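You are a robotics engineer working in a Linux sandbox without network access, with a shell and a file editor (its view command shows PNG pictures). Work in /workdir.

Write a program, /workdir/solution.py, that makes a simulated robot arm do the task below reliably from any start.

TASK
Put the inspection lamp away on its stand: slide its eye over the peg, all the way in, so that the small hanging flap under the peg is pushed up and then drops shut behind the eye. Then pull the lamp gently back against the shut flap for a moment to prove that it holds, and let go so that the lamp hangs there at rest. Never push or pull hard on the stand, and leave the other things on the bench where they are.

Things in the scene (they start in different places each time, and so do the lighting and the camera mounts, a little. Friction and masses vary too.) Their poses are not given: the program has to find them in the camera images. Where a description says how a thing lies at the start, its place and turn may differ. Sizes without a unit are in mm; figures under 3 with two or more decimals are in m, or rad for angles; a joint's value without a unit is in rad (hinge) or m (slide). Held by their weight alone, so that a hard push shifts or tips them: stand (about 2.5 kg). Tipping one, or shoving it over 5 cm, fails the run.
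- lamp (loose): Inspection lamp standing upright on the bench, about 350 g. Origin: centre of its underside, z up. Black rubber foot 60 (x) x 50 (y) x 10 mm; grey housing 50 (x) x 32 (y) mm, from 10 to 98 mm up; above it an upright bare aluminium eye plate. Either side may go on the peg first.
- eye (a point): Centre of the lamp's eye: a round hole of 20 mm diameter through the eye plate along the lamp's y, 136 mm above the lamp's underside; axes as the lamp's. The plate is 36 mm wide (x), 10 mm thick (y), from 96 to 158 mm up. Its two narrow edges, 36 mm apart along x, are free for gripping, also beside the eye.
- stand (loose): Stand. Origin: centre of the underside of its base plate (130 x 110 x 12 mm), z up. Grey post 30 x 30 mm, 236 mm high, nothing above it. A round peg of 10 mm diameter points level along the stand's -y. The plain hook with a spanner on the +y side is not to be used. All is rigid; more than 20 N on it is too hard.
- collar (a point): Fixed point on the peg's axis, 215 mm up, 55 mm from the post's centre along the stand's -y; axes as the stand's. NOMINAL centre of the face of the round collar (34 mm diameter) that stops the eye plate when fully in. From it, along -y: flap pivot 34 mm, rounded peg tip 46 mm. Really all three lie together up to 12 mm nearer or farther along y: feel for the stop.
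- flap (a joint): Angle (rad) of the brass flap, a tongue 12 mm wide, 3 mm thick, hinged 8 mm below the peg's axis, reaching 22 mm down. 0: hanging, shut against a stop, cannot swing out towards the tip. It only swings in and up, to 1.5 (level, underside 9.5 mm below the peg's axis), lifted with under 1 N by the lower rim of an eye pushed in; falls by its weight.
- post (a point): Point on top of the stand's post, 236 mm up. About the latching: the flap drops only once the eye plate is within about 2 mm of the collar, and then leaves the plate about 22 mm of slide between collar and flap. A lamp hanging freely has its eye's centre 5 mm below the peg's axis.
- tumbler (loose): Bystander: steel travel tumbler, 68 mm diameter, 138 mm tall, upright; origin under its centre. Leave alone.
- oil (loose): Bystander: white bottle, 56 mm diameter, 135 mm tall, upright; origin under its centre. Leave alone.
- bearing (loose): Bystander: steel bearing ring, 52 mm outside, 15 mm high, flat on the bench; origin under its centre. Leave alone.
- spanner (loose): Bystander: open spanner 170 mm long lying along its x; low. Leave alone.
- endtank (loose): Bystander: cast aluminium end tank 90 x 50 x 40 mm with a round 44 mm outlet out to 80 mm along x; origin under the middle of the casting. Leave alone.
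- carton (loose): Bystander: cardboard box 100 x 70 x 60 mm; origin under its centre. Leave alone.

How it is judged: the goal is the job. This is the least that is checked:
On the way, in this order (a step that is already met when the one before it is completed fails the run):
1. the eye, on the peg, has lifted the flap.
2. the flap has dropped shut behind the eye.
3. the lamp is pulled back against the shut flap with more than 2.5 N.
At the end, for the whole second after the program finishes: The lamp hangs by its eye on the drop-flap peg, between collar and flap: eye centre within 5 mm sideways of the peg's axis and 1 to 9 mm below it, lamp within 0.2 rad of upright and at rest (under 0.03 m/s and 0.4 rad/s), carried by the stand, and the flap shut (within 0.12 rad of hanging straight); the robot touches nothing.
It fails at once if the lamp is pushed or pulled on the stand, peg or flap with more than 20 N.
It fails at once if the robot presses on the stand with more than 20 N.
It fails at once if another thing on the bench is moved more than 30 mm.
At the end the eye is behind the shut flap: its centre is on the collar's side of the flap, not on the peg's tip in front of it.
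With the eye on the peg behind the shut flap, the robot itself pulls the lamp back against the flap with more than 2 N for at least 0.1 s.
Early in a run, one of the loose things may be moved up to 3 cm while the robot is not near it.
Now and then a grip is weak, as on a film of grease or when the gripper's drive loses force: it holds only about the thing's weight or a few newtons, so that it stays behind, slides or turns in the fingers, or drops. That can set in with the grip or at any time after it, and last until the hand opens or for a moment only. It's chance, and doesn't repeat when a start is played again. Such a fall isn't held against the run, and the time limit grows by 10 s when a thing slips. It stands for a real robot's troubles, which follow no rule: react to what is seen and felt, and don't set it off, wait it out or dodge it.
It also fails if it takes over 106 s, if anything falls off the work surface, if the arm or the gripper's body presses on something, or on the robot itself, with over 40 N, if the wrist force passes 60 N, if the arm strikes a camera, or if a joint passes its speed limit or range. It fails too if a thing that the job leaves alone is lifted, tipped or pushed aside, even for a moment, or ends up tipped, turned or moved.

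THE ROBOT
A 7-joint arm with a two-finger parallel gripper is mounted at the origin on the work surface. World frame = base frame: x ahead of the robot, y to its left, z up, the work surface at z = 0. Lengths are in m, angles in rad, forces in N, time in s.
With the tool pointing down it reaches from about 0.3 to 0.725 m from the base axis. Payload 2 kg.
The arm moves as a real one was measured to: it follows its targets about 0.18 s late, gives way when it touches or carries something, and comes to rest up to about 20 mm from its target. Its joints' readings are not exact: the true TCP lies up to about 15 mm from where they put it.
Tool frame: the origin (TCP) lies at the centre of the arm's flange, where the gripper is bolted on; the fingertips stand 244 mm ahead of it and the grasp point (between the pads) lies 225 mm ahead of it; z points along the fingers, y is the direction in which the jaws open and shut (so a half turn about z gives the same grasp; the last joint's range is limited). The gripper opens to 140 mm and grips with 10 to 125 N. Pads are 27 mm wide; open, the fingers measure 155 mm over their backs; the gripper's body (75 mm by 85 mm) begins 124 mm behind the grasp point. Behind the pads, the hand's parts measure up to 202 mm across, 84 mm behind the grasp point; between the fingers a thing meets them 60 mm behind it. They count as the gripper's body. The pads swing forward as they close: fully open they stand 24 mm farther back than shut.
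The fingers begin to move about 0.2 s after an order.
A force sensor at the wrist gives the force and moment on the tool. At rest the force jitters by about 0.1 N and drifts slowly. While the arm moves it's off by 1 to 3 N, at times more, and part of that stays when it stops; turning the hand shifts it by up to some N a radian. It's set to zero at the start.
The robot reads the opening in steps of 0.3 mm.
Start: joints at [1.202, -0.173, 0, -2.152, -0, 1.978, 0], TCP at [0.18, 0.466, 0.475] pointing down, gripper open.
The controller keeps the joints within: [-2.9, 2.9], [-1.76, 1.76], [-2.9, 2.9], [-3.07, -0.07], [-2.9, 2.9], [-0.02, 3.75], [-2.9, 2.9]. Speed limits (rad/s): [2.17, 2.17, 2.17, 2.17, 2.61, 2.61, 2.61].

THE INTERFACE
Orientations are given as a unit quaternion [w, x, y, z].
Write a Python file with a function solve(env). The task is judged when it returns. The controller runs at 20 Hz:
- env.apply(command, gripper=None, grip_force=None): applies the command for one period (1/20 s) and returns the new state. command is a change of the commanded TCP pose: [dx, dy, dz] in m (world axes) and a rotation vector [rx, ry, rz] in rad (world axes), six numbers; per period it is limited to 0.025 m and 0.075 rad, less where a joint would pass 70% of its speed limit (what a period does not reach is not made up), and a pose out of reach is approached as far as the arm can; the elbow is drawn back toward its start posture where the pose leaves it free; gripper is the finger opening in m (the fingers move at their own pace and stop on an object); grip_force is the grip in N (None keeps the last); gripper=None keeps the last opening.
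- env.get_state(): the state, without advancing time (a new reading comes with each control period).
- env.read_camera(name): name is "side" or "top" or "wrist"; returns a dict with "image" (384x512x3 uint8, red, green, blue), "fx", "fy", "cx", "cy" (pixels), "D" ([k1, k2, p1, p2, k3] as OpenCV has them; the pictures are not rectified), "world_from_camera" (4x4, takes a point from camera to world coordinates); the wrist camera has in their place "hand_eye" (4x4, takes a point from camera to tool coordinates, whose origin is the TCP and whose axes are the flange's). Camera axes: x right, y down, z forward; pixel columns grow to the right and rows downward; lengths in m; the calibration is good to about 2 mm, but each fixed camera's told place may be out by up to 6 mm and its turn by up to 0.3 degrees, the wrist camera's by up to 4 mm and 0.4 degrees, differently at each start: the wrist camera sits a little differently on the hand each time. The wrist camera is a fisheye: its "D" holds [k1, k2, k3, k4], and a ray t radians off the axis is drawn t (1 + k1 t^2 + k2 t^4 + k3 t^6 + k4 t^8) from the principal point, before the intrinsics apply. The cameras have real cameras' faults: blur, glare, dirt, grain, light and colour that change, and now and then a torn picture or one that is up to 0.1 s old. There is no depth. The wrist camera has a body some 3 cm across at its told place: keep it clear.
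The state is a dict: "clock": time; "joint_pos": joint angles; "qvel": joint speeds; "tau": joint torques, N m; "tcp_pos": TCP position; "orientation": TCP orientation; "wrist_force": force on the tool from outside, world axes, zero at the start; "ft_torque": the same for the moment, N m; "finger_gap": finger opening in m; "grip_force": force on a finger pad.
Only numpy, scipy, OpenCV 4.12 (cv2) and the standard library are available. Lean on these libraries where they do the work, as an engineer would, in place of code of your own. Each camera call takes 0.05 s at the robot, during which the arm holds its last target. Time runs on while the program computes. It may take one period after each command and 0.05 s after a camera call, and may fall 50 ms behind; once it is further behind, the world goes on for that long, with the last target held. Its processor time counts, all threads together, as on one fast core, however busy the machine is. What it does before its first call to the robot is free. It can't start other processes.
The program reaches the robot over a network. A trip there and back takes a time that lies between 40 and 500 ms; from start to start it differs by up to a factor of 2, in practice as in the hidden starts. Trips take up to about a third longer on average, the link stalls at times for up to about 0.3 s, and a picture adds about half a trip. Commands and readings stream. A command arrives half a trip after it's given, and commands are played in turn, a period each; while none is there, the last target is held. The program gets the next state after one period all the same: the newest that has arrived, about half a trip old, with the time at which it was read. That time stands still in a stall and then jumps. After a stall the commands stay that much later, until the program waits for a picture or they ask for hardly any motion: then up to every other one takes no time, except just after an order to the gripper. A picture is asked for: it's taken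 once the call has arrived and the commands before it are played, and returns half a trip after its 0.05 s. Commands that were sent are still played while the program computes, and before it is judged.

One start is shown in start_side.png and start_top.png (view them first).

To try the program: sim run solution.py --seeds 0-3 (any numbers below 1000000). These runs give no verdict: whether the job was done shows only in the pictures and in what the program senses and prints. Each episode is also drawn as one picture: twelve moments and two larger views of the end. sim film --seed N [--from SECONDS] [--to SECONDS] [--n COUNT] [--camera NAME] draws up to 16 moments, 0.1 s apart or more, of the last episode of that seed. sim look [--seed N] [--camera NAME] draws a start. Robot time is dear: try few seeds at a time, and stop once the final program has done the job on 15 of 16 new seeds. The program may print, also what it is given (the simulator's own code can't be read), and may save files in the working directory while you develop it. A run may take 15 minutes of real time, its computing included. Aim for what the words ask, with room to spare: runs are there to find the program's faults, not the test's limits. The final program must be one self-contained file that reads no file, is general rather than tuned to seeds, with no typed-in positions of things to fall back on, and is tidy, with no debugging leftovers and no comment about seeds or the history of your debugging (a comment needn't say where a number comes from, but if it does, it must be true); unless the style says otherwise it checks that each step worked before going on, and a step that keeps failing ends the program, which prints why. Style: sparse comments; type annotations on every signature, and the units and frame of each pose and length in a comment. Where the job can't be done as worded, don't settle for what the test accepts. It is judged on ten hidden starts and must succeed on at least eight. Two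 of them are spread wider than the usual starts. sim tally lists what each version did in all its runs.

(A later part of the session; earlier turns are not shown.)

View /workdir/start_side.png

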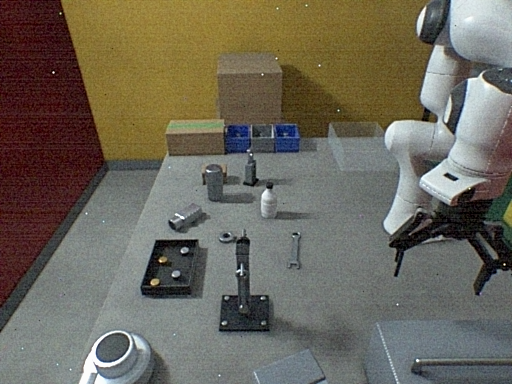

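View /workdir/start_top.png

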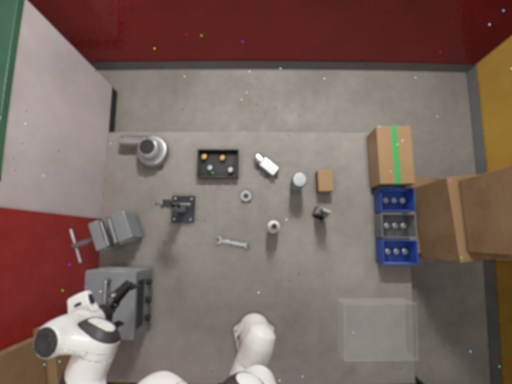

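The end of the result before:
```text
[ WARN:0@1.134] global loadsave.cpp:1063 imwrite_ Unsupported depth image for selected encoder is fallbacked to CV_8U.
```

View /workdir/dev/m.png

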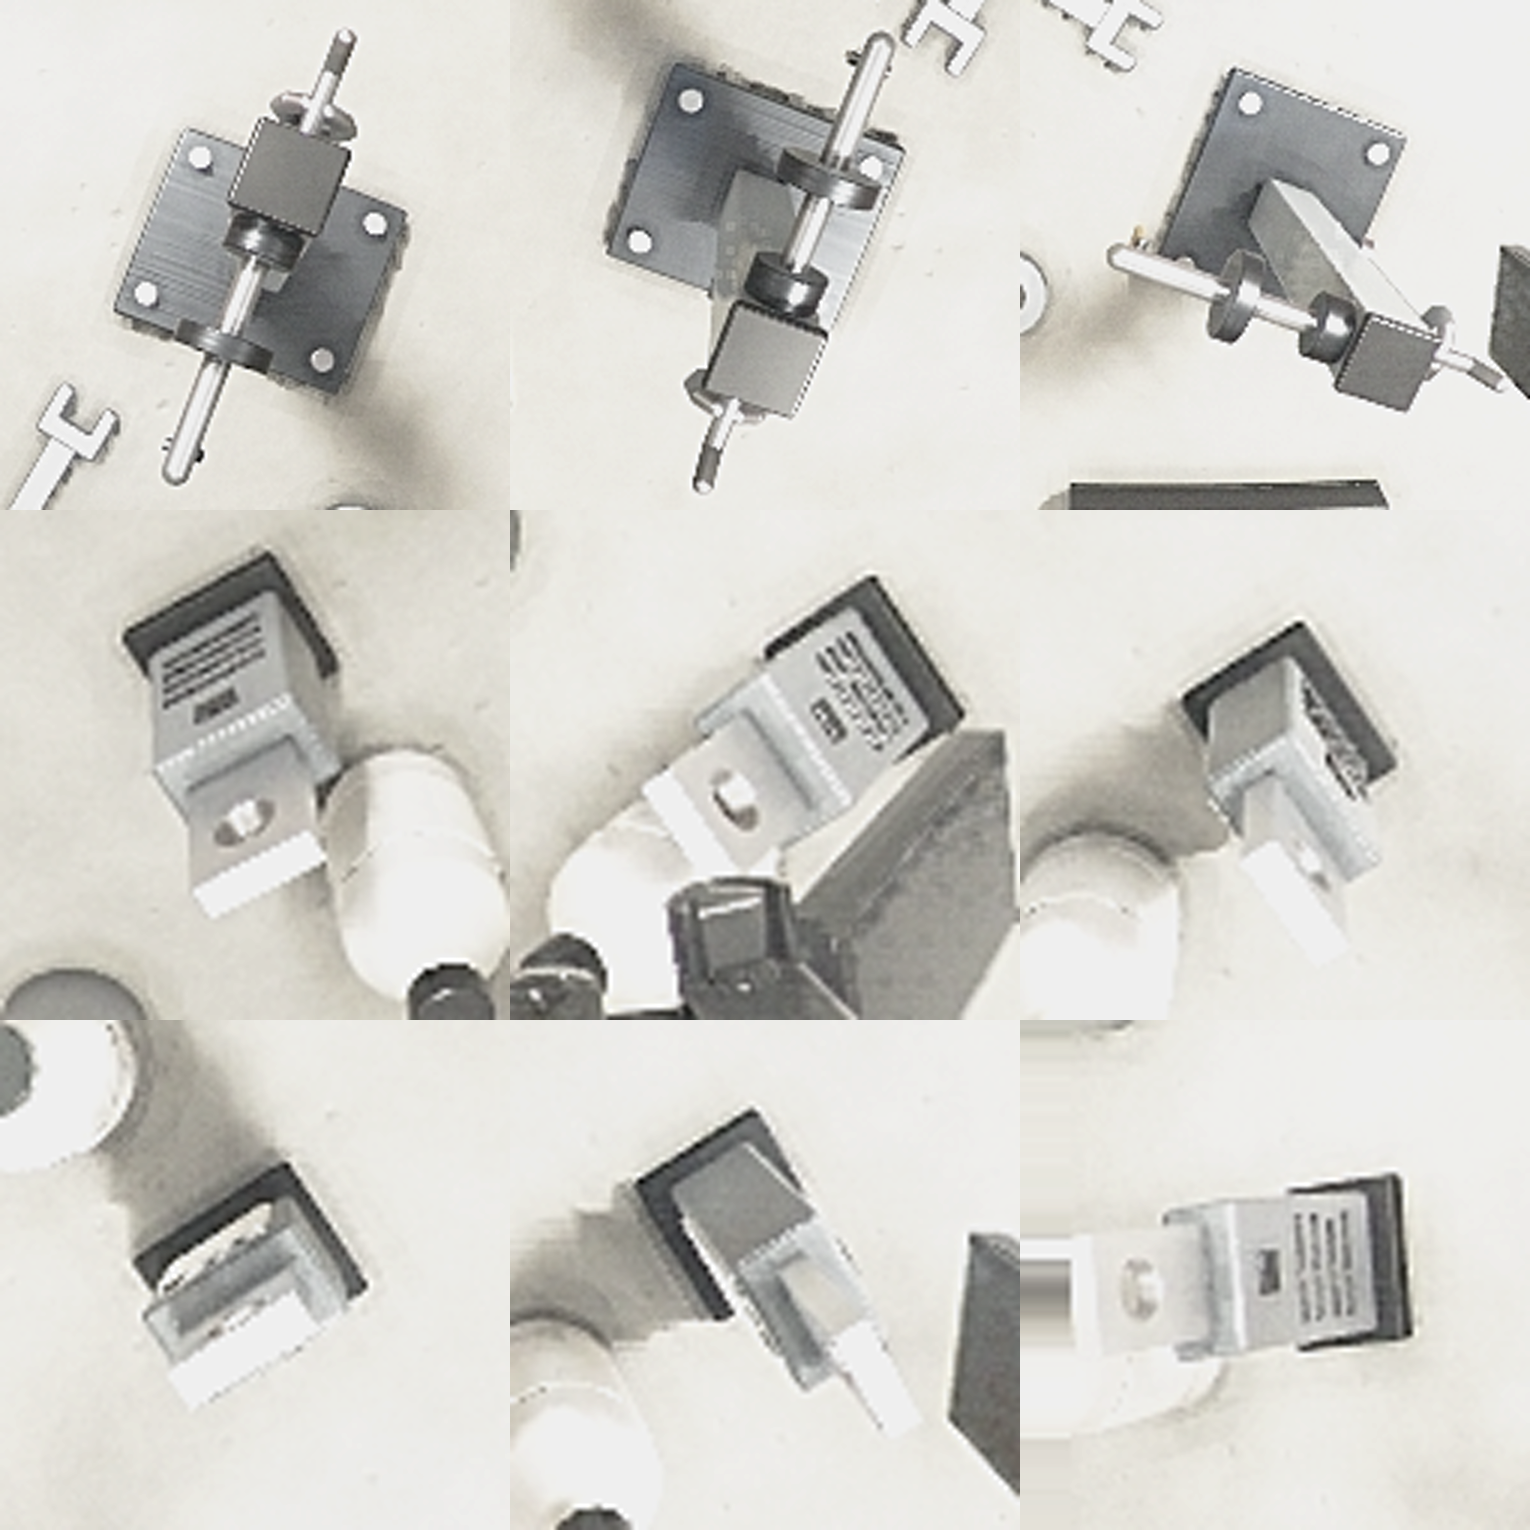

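```bash
cd /workdir; python3 -c "import matplotlib" ; cat > dev/plot.py <<'E'
import cv2,numpy as np
COL=[(0,0,220),(0,150,0),(220,0,0),(0,140,200),(180,0,180),(150,150,0),(0,0,0)]
def plot(t,panels,fn,W=1500,H=210,marks=()):
    out=[];t=np.array(t)
    for name,Y in panels:
        Y=np.array(Y,float).reshape(len(t),-1);im=np.full((H,W,3),255,np.uint8)
        lo,hi=np.nanmin(Y),np.nanmax(Y);hi=max(hi,lo+1e-6)
        X=lambda v:(50+(v-t[0])/(t[-1]-t[0])*(W-60));Yp=lambda v:(H-15-(v-lo)/(hi-lo)*(H-30))
        st=10**np.floor(np.log10((hi-lo)/2.5));st*=(5 if (hi-lo)/st>20 else 2 if (hi-lo)/st>10 else 1)
        for v in np.arange(np.ceil(lo/st),np.floor(hi/st)+1)*st:
            cv2.line(im,(50,int(Yp(v))),(W,int(Yp(v))),(225,)*3 if abs(v)>1e-9 else (150,)*3);cv2.putText(im,f'{v:.3g}',(0,int(Yp(v))+4),0,.4,(0,0,0))
        for v in np.arange(np.ceil(t[0]),t[-1],1 if t[-1]-t[0]<35 else 2):
            cv2.line(im,(int(X(v)),0),(int(X(v)),H),(225,)*3);cv2.putText(im,f'{v:.0f}',(int(X(v)),H-2),0,.4,(0,0,0))
        for k in range(Y.shape[1]): cv2.polylines(im,[np.c_[X(t),Yp(Y[:,k])].astype(np.int32)],False,COL[k%7],1,cv2.LINE_AA)
        cv2.putText(im,name,(60,14),0,.5,(0,0,0));out.append(im)
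    cv2.imwrite(fn,np.vstack(out))
E
cd dev; python3 -c "
import pickle,numpy as np
from plot import plot
from scipy.spatial.transform import Rotation as Rot
log,pics=pickle.load(open('p1_0.pkl','rb'))
t=[s['clock'] for p,R,s in log]
Rs=[Rot.from_quat(s['orientation'],scalar_first=True).as_matrix() for p,R,s in log]
d=12
e=[1e3*(log[i][2]['tcp_pos']-log[max(0,i-d)][0]) for i in range(len(log))]
er=[Rot.from_matrix(Rs[i]@log[max(0,i-d)][1].T).as_rotvec() for i in range(len(log))]
eg=[e[i]+225*(Rs[i][:,2]-log[max(0,i-d)][1][:,2]) for i in range(len(log))]
plot(t,[('tcp err',e),('rot err',er),('grasp err',eg),('F',[s['wrist_force'] for p,R,s in log]),('T',[s['ft_torque'] for p,R,s in log]),('qvel',[s['qvel'] for p,R,s in log])],'m.png')
"
```

View /workdir/dev/m.png

```text
Traceback (most recent call last):
  File "<string>", line 1, in <module>
    import matplotlib
ModuleNotFoundError: No module named 'matplotlib'
```

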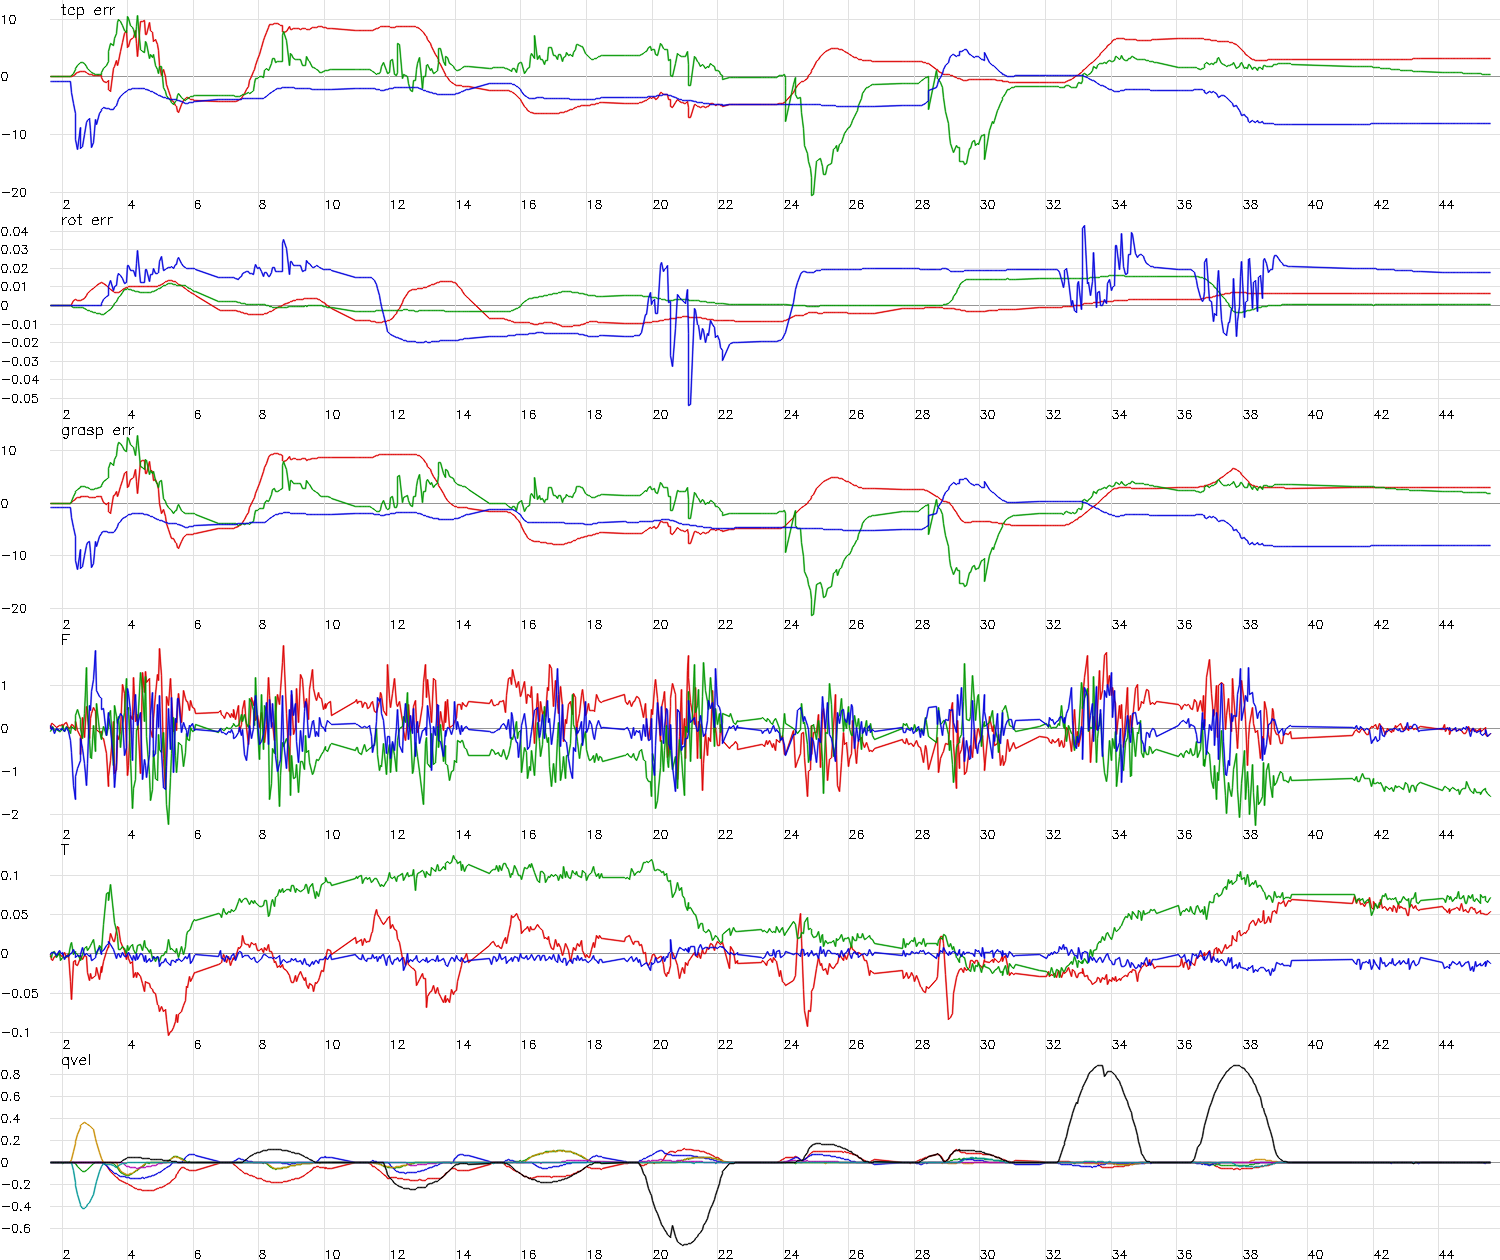

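```bash
cd /workdir/dev; cat > vis.py <<'E'
from __future__ import annotations

from dataclasses import dataclass
from functools import lru_cache
from typing import Any, Callable

import cv2
import numpy as np
from scipy.ndimage import map_coordinates
from scipy.optimize import least_squares
from scipy.spatial.transform import Rotation

Array = np.ndarray
X, Y, Z = np.eye(3)


# ---------------------------------------------------------------- poses
# A pose a_from_b is a 4x4 matrix taking points of frame b to frame a; lengths in m, angles in rad.

def pose(position: Any = (0, 0, 0), rotvec: Any = (0, 0, 0)) -> Array:
    matrix = np.eye(4)
    matrix[:3, :3] = Rotation.from_rotvec(np.array(rotvec, float)).as_matrix()
    matrix[:3, 3] = position
    return matrix


def inverse(a_from_b: Array) -> Array:
    return np.linalg.inv(a_from_b)


def carry(a_from_b: Array, points: Array) -> Array:
    return points @ a_from_b[:3, :3].T + a_from_b[:3, 3]


def turn_between(start: Array, end: Array) -> Array:
    """Rotation vector (rad, parent frame) that turns pose start into pose end."""
    return Rotation.from_matrix(end[:3, :3] @ start[:3, :3].T).as_rotvec()


def heading(a_from_b: Array) -> float:
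    return float(np.arctan2(a_from_b[1, 0], a_from_b[0, 0]))


# ---------------------------------------------------------------- edge models

class Model:
    """Sample points on the edges of boxes and of cylinders along y; m, in the thing's own frame."""

    def __init__(self) -> None:
        self.solids: list[Array] = []
        self.rows: list[Array] = []

    def edge(self, points: Array, tangents: Array, weight: float, outward: Any = (0, 0, 0), radius: float = 0.0) -> None:
        """outward, if given, points to the brighter side; radius makes it the outline of a rod around the points."""
        rows = np.zeros((len(points), 11))
        rows[:, :3], rows[:, 3:6], rows[:, 6:9], rows[:, 9], rows[:, 10] = points, tangents, outward, weight, radius
        self.rows.append(rows)

    def line(self, start: Array, end: Array, step: float, weight: float, outward: Any = (0, 0, 0), radius: float = 0.0) -> None:
        length = np.linalg.norm(end - start)
        count = max(2, round(length / step))
        share = (np.arange(count)[:, None] + 1) / (count + 1)
        self.edge(start + share * (end - start), (end - start) / length, weight, outward, radius)

    def circle(self, centre: Any, radius: float, u: Array, v: Array, count: int, weight: float) -> None:
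        angle = (np.arange(count)[:, None] + 0.5) * 2 * np.pi / count
        self.edge(centre + radius * (np.cos(angle) * u + np.sin(angle) * v), np.cos(angle) * v - np.sin(angle) * u, weight)

    def box(self, low: Any, high: Any, step: float, weight: float, dark: bool = False, underside: bool = False) -> None:
        corners = np.array([low, high], float)
        self.solids.append(corners)
        for axis in range(3):
            a, b = (axis + 1) % 3, (axis + 2) % 3
            for i, j in np.ndindex(2, 2):
                ends, outward = corners.copy(), np.zeros(3)
                ends[:, a], ends[:, b] = corners[i, a], corners[j, b]
                outward[a], outward[b] = 2 * i - 1, 2 * j - 1
                if underside or outward[2] >= 0:
                    self.line(ends[0], ends[1], step, weight, outward * dark)

    def rod(self, start: Array, end: Array, radius: float, step: float, weight: float) -> None:
        for side in (-1, 1):
            self.line(start, end, step, weight, radius=side * radius)

    def seen_from(self, eye: Array) -> tuple[Array, Array, Array, Array]:
        """Points, tangents, polarities (+1: brighter to the tangent's left, 0: unknown) and weights of the
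        samples that the thing itself does not hide from eye (m, the thing's frame)."""
        rows = np.vstack(self.rows)
        points, tangents, outward, weights = rows[:, :3], rows[:, 3:6], rows[:, 6:9], rows[:, 9]
        across = np.cross(eye - points, tangents)
        points = points + rows[:, 10:] * across / np.linalg.norm(across, axis=1, keepdims=True)
        rays = eye - points
        solids = np.array(self.solids) + np.array([[2e-4], [-2e-4]])
        reach = (solids[:, :, None] - points) / np.where(rays == 0, 1e-9, rays)
        enter, leave = reach.min(1).max(2), reach.max(1).min(2)
        visible = ~((enter < leave) & (leave > 0)).any(0)
        # The edge of a dark box has a polarity only where it is part of the outline, and is faint elsewhere.
        inner = (outward * rays > 0).sum(1) == 2
        polarity = np.sign((outward * across).sum(1)) * ~inner
        weights = weights * np.where(inner, 0.25, 1.0)
        return points[visible], tangents[visible], polarity[visible], weights[visible]


EYE = np.array([0, 0, 0.136])  # m, lamp frame
PEG_HEIGHT = 0.215  # m, stand frame
COLLAR_DISTANCE = 0.055  # m, nominal, along the stand's -y
PEG_LENGTH = 0.046  # m, from the collar's face to the tip


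@lru_cache
def lamp_model(step: float) -> Model:
    model = Model()
    model.box((-0.030, -0.025, 0), (0.030, 0.025, 0.010), step, 1.5, dark=True, underside=True)
    model.box((-0.025, -0.016, 0.010), (0.025, 0.016, 0.098), 1.5 * step, 0.7)
    model.box((-0.018, -0.005, 0.098), (0.018, 0.005, 0.158), step, 1.0)
    for side in (-1, 1):
        model.circle(EYE + side * 0.005 * Y, 0.010, X, Z, round(0.08 / step), 1.0)
    return model


@lru_cache
def stand_model(step: float) -> Model:
    model = Model()
    model.box((-0.065, -0.055, 0), (0.065, 0.055, 0.012), 2 * step, 1.0, dark=True, underside=True)
    model.box((-0.015, -0.015, 0.012), (0.015, 0.015, 0.236), 6 * step, 0.3)
    square = np.array([(-1, -1, 0), (1, -1, 0), (1, 1, 0), (-1, 1, 0)]) * 0.015 + 0.236 * Z
    for start, end in zip(square, np.roll(square, 1, 0)):
        model.line(start, end, 0.6 * step, 1.0)
    model.rod(np.array([0, -0.068, PEG_HEIGHT]), np.array([0, -0.085, PEG_HEIGHT]), 0.005, 0.4 * step, 1.0)
    return model


# ---------------------------------------------------------------- wrist camera pictures

FOCAL, WIDTH, HEIGHT = 400.0, 780, 540  # px, of the rectified picture
CENTRE = np.array([WIDTH - 1, HEIGHT - 1]) / 2
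DIRECTIONS = 16


def project(points: Array) -> Array:
    """Camera frame (m) to rectified picture (px)."""
    return FOCAL * points[..., :2] / np.maximum(points[..., 2:], 0.01) + CENTRE


def sample(picture: Array, pixels: Array) -> Array:
    return map_coordinates(picture, [pixels[..., 1], pixels[..., 0]], order=1)


def fingertip_reach(gap: float) -> float:
    """How far (m, tool z) the fingertips stand ahead of the TCP at a given opening (m)."""
    return 0.244 - 0.024 * (gap / 0.140) ** 2.5


def gripper_mask(camera_from_tool: Array, gap: float) -> Array:
    """Pixels that the gripper may cover."""
    mask = np.zeros((HEIGHT, WIDTH), np.uint8)
    tip, half = fingertip_reach(gap), gap / 2
    # Sections (half width in x, inner y, outer y, z) in m, tool frame; each part is the hull of two of them.
    parts = [((0.015, half - 0.001, half + 0.010, tip + 0.002), (0.015, half - 0.001, half + 0.012, tip - 0.066)),
             ((0.021, half - 0.002, half + 0.036, tip - 0.058), (0.022, 0.0, 0.072, 0.105)),
             ((0.040, -0.045, 0.045, 0.105), (0.040, -0.045, 0.045, 0.06))]
    for side in (-1, 1):
        for part in parts:
            corners = np.array([(s * w, side * y, z) for w, *ys, z in part for y in ys for s in (-1, 1)])
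            cv2.fillConvexPoly(mask, cv2.convexHull(project(carry(camera_from_tool, corners)).astype(np.int32)), 1)
    return mask > 0


class View:
    """A rectified wrist picture with its edge gradients and the poses it was taken from."""

    def __init__(self, shot: dict, world_from_tool: Array, tool_from_camera: Array, gap: float) -> None:
        lens = np.array([[shot["fx"], 0, shot["cx"]], [0, shot["fy"], shot["cy"]], [0, 0, 1]])
        pinhole = np.array([[FOCAL, 0, CENTRE[0]], [0, FOCAL, CENTRE[1]], [0, 0, 1]])
        u, v = cv2.fisheye.initUndistortRectifyMap(lens, np.array(shot["D"], float), np.eye(3), pinhole, (WIDTH, HEIGHT), cv2.CV_32FC1)
        grey = cv2.cvtColor(shot["image"], cv2.COLOR_RGB2GRAY).astype(np.float32)
        self.grey = cv2.remap(grey, u, v, cv2.INTER_LINEAR, borderMode=cv2.BORDER_REPLICATE)
        self.inside = (u > 2) & (v > 2) & (u < grey.shape[1] - 3) & (v < grey.shape[0] - 3)
        self.usable = (self.inside & ~gripper_mask(inverse(tool_from_camera), gap)).astype(np.float32)
        smooth = cv2.GaussianBlur(self.grey, (0, 0), 0.8)
        level = cv2.blur(smooth, (9, 9)) + 20
        self.gx = cv2.Sobel(smooth, cv2.CV_32F, 1, 0, scale=1 / 8) / level
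        self.gy = cv2.Sobel(smooth, cv2.CV_32F, 0, 1, scale=1 / 8) / level
        self.faint = max(0.015, 4 * float(np.median(np.hypot(self.gx, self.gy)[self.usable > 0][::7])))
        self.world_from_tool = world_from_tool
        self.world_from_camera = world_from_tool @ tool_from_camera

    def edgeness(self, along: Array, magnitude: Array) -> Array:
        """0 to 1: how clear an edge is, from the gradient's part along its normal and the gradient's size."""
        along = np.maximum(along, 0)
        return along / (along + self.faint) * (along / (magnitude + 1e-6)) ** 4

    def outline(self, model: Model, world_from_thing: Array) -> tuple[Array, Array, Array, Array, Array]:
        """Visible samples: points (m, thing's frame), pixels, normals in the picture, polarities, weights."""
        camera_from_thing = inverse(self.world_from_camera) @ world_from_thing
        points, tangents, polarity, weights = model.seen_from(inverse(camera_from_thing)[:3, 3])
        pixels = project(carry(camera_from_thing, points))
        along = project(carry(camera_from_thing, points + 1e-3 * tangents)) - pixels
        length = np.linalg.norm(along, axis=1) + 1e-9
        normals = np.c_[along[:, 1], -along[:, 0]] / length[:, None]
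        foreshortening = length * carry(camera_from_thing, points)[:, 2] / (1e-3 * FOCAL)
        return points, pixels, normals, polarity, weights * np.clip(foreshortening, 0, 1)

    def profiles(self, pixels: Array, normals: Array, polarity: Array, offsets: Array) -> tuple[Array, Array]:
        """Gradient and edgeness at offsets (px) along each sample's normal."""
        spots = pixels[:, None] + offsets[:, None] * normals[:, None]
        gx, gy = sample(self.gx, spots), sample(self.gy, spots)
        along = gx * normals[:, :1] + gy * normals[:, 1:]
        along = np.where(polarity[:, None] == 0, np.abs(along), polarity[:, None] * along)
        return along, self.edgeness(along, np.hypot(gx, gy))

    def score(self, model: Model, world_from_thing: Array) -> float:
        """0 to 1: how well the picture shows the thing at this pose; hidden edges count a little against it."""
        _, pixels, normals, polarity, weights = self.outline(model, world_from_thing)
        usable = sample(self.usable, pixels)
        _, edgeness = self.profiles(pixels, normals, polarity, np.array([-0.7, 0, 0.7]))
        return float((weights * usable) @ edgeness.max(1) / (weights @ (0.3 + 0.7 * usable)))

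    def matches(self, model: Model, world_from_thing: Array, reach: float) -> tuple[Array, Array, Array, Array]:
        """Edges within reach (px) of the samples: points (m, thing's frame), edge pixels, normals, weights."""
        points, pixels, normals, polarity, weights = self.outline(model, world_from_thing)
        offsets = np.arange(-reach - 0.5, reach + 0.6, 0.5)
        along, edgeness = self.profiles(pixels, normals, polarity, offsets)
        before, middle, after = along[:, :-2], along[:, 1:-1], along[:, 2:]
        merit = ((middle > before) & (middle >= after)) * edgeness[:, 1:-1]
        best = (merit * np.exp(-0.5 * (offsets[1:-1] / reach) ** 2)).argmax(1)
        pick = np.arange(len(points)), best
        bend = np.minimum(before[pick] - 2 * middle[pick] + after[pick], -1e-9)
        shift = offsets[best + 1] + np.clip(0.25 * (before[pick] - after[pick]) / bend, -0.5, 0.5)
        found = pixels + shift[:, None] * normals
        weights = weights * merit[pick] * sample(self.usable, found)
        keep = weights > 0.03
        return points[keep], found[keep], normals[keep], weights[keep]


def fit(views: list[View], model: Model, prior: Array, spread: Array, start: Array | None = None,
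        reaches: tuple[float, ...] = (6, 4, 2.5, 2)) -> tuple[Array, float]:
    """Pose (world_from_thing) that lays the model's edges on those in the pictures, and its score.
    spread: how far it may be from prior, as three lengths (m) and three angles (rad) in the thing's frame."""
    begin = np.eye(4) if start is None else inverse(prior) @ start
    change = np.r_[begin[:3, 3], turn_between(np.eye(4), begin)] / spread
    cameras = [inverse(view.world_from_camera) @ prior for view in views]

    def moved(units: Array) -> Array:
        return pose(units[:3] * spread[:3], units[3:] * spread[3:])

    def misfit(units: Array, found: list, softness: float) -> Array:
        shift, terms = moved(units), [units]
        for camera, (points, pixels, normals, weights) in zip(cameras, found):
            distance = ((project(carry(camera @ shift, points)) - pixels) * normals).sum(1)
            terms.append(np.sign(distance) * softness * np.sqrt(weights * np.log1p((distance / softness) ** 2)))
        return np.concatenate(terms)

    for reach in reaches:
        found = [view.matches(model, prior @ moved(change), reach) for view in views]
        change = least_squares(misfit, change, args=(found, reach / 3), max_nfev=6).x
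    result = prior @ moved(change)
    return result, float(np.mean([view.score(model, result) for view in views]))


def search(view: View, model: Model, attitudes: list[Array], centre: Array, radius: float, count: int) -> list[Array]:
    """Likeliest poses (world_from_thing) on the bench within radius (m) of centre (m, world x and y).
    attitudes: poses of the thing resting at the world's origin."""
    angles = np.arange(DIRECTIONS) * 2 * np.pi / DIRECTIONS
    gx, gy = (cv2.resize(g, None, fx=0.5, fy=0.5, interpolation=cv2.INTER_AREA) for g in (view.gx, view.gy))
    usable, magnitude = view.usable[::2, ::2], np.hypot(gx, gy)
    signed = [view.edgeness(gx * np.float32(np.cos(a)) + gy * np.float32(np.sin(a)), magnitude) for a in angles]
    signed = np.array([cv2.GaussianBlur(cv2.dilate(s * usable, np.ones((2, 2))), (0, 0), 0.6) for s in signed])
    maps = np.concatenate([signed, np.maximum(signed, np.roll(signed, DIRECTIONS // 2, 0))])
    maps = np.where(usable > 0, maps, np.float32(0.12))
    cell, step = 0.064, 0.004  # m
    ticks = np.arange(-cell / 2, cell / 2, step) + step / 2
    shifts = np.array([(x, y, 0) for x in ticks for y in ticks])
    camera_from_world = inverse(view.world_from_camera)
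    camera_shifts = (shifts @ camera_from_world[:3, :3].T).astype(np.float32)
    cells = np.arange(-np.ceil(radius / cell - 0.5), np.ceil(radius / cell - 0.5) + 1) * cell
    ranked = []
    for x, y in ((x, y) for x in cells for y in cells if np.hypot(x, y) < radius + cell / 2):
        place = pose((centre[0] + x, centre[1] + y, 0))
        if sample(view.inside, project(carry(camera_from_world @ place, np.zeros((1, 3)))))[0] == 0:
            continue
        for attitude in attitudes:
            points, _, normals, polarity, weights = view.outline(model, place @ attitude)
            turn = np.arctan2(normals[:, 1], normals[:, 0]) + np.pi * (polarity < 0)
            layer = np.round(turn * DIRECTIONS / (2 * np.pi)).astype(int) % DIRECTIONS + DIRECTIONS * (polarity == 0)
            spots = carry(camera_from_world @ place @ attitude, points).astype(np.float32)[:, None] + camera_shifts
            pixels = (project(spots) / 2 + 0.75).astype(int)
            values = maps[layer[:, None], pixels[..., 1].clip(0, HEIGHT // 2 - 1), pixels[..., 0].clip(0, WIDTH // 2 - 1)]
            scores = weights @ values / weights.sum()
            ranked.append((scores.max(), pose(shifts[scores.argmax()]) @ place @ attitude))
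    ranked.sort(key=lambda entry: -entry[0])
    return [candidate for _, candidate in ranked[:count]]
E
cat > util.py <<'E'
import pickle,numpy as np,cv2
from scipy.spatial.transform import Rotation as Rot
def T_of(s):
    T=np.eye(4);T[:3,:3]=Rot.from_quat(s['orientation'],scalar_first=True).as_matrix();T[:3,3]=s['tcp_pos'];return T
def draw(v,items,scale=1,crop=None,mask=True):
    g=np.clip(v.grey*240/np.percentile(v.grey,99),0,255).astype(np.uint8)
    im=cv2.cvtColor(g,cv2.COLOR_GRAY2BGR)
    if mask: im[v.usable==0,0]=np.maximum(im[v.usable==0,0],110)
    o=np.zeros(2)
    if crop is not None:
        o=np.round(np.array(crop[:2])-crop[2]);im=cv2.warpAffine(im,np.array([[1,0,-o[0]],[0,1,-o[1]]],float),(2*crop[2],2*crop[2]))
    im=cv2.resize(im,None,fx=scale,fy=scale,interpolation=cv2.INTER_CUBIC)
    for m,T in items:
        _,px,n,pol,w=v.outline(m,T)
        for p,k,q in zip(px,n,pol):
            c=(p-o+.5)*scale-.5;cv2.circle(im,tuple(np.round(c*16).astype(int).tolist()),16,(0,0,255) if q==0 else (0,200,0),-1,cv2.LINE_AA,4)
    return im
def grid(ims,n,fn='/workdir/dev/m.png'):
    ims=list(ims)
    while len(ims)%n: ims.append(ims[0]*0)
    cv2.imwrite(fn,np.vstack([np.hstack(ims[i:i+n]) for i in range(0,len(ims),n)]))
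E
cat > t1.py <<'E'
from vis import *
from util import *
import time
log,pics=pickle.load(open('p1_0.pkl','rb'))
V=[View(c,T_of(s),c['hand_eye'],s['finger_gap']) for n,c,s in pics if n=='wrist']
ims=[];zs=[]
sp=np.array([.02,.02,.005,.01,.01,.2])
for i in (2,3,4,6,7,8,9,10,11):
    v=V[i];it=[]
    for mod,att,c in ((lamp_model,[pose(rotvec=Z*a) for a in np.arange(12)*np.pi/12],(.5,-.1)),(stand_model,[pose(rotvec=Z*a) for a in np.arange(-8,9)*.13],(.5,.2))):
        t=time.process_time();cs=search(v,mod(.012),att,c,.25,6);t1=time.process_time()
        r=[fit([v],mod(.004),c,sp) for c in cs];t2=time.process_time()
        T,s=max(r,key=lambda e:e[1]);it.append((mod(.004),T))
        print(i,mod.__name__,np.round(T[:3,3]*1e3,1),np.round(turn_between(np.eye(4),T),3),np.round([e[1] for e in r],2),round(t1-t,2),round(t2-t1,2),round(v.faint,3))
        zs.append(draw(v,it[-1:],2 if mod is stand_model else 3,(*project(carry(inverse(v.world_from_camera)@T,EYE*1.0)),120 if mod is stand_model else 80)))
    ims.append(draw(v,it))
grid([ims[k] for k in (0,1,4,6,7,8)],2);grid(zs[:2]+zs[2:3]+zs[4:5]+zs[9:14],3,'m2.png')
E
OMP_NUM_THREADS=1 python3 t1.py
```

View /workdir/dev/m.png

View /workdir/dev/m2.png

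```text
2 lamp_model [ 547.8 -125.5   -4.7] [-0.019  0.004  0.562] [0.43 0.7  0.45 0.45 0.5  0.44] 3.67 0.41 0.015
2 stand_model [5.30e+02 1.79e+02 4.00e-01] [-0.002 -0.017 -0.343] [0.58 0.58 0.56 0.51 0.55 0.51] 3.44 0.31 0.015
3 lamp_model [ 541.5 -122.    -5. ] [-0.022  0.007  0.556] [0.69 0.57 0.57 0.69 0.57 0.57] 2.19 0.34 0.015
3 stand_model [525.3 179.2  -4.8] [-0.012 -0.005 -0.336] [0.68 0.59 0.52 0.62 0.47 0.56] 3.49 0.48 0.015
4 lamp_model [ 536.8 -119.3   -2.6] [-0.004  0.005  0.563] [0.68 0.68 0.68 0.68 0.68 0.48] 3.33 0.44 0.015
4 stand_model [523.5 183.5 -10.6] [-0.011 -0.002 -0.355] [0.55 0.55 0.26 0.45 0.24 0.26] 2.97 0.38 0.015
6 lamp_model [ 542.  -118.1   -3. ] [-0.015 -0.001  0.556] [0.64 0.64 0.5  0.47 0.43 0.43] 2.55 0.37 0.015
6 stand_model [532.3 183.5  -1.9] [ 0.001  0.005 -0.326] [0.4  0.4  0.25 0.26 0.42 0.2 ] 3.95 0.39 0.015
7 lamp_model [ 5.570e+02  1.387e+02 -2.000e-01] [-0.006 -0.009  2.771] [0.49 0.47 0.48 0.44 0.36 0.43] 2.15 0.4 0.015
7 stand_model [530.1 183.5   6.9] [-0.013 -0.005 -0.357] [0.67 0.58 0.66 0.51 0.53 0.42] 4.15 0.4 0.015
8 lamp_model [ 546.2 -123.6   -2.5] [-0.017  0.002  0.558] [0.66 0.47 0.46 0.66 0.43 0.34] 3.11 0.39 0.015
8 stand_model [529.9 180.9  -1. ] [-0.021 -0.003 -0.353] [0.75 0.6  0.75 0.39 0.6  0.53] 4.06 0.44 0.015
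9 lamp_model [544.8 135.3  -1.4] [-1.200e-02  2.000e-03  2.739e+00] [0.52 0.54 0.45 0.43 0.38 0.51] 3.02 0.41 0.015
9 stand_model [ 5.255e+02  1.786e+02 -2.000e-01] [-0.021  0.005 -0.358] [0.73 0.6  0.58 0.56 0.46 0.39] 3.5 0.35 0.015
10 lamp_model [545.7 137.1  -3.3] [-0.02   0.014  2.783] [0.48 0.49 0.48 0.46 0.38 0.33] 2.82 0.19 0.015
10 stand_model [525.3 177.9   1.7] [-0.021  0.005 -0.358] [0.73 0.53 0.54 0.42 0.34 0.41] 2.14 0.25 0.015
11 lamp_model [545.7 136.3  -0.7] [-1.90e-02 -2.00e-03  2.72e+00] [0.45 0.5  0.43 0.44 0.4  0.36] 3.1 0.36 0.015
11 stand_model [525.1 177.7   4.5] [-0.021  0.003 -0.352] [0.69 0.51 0.54 0.48 0.34 0.4 ] 3.4 0.39 0.015
```

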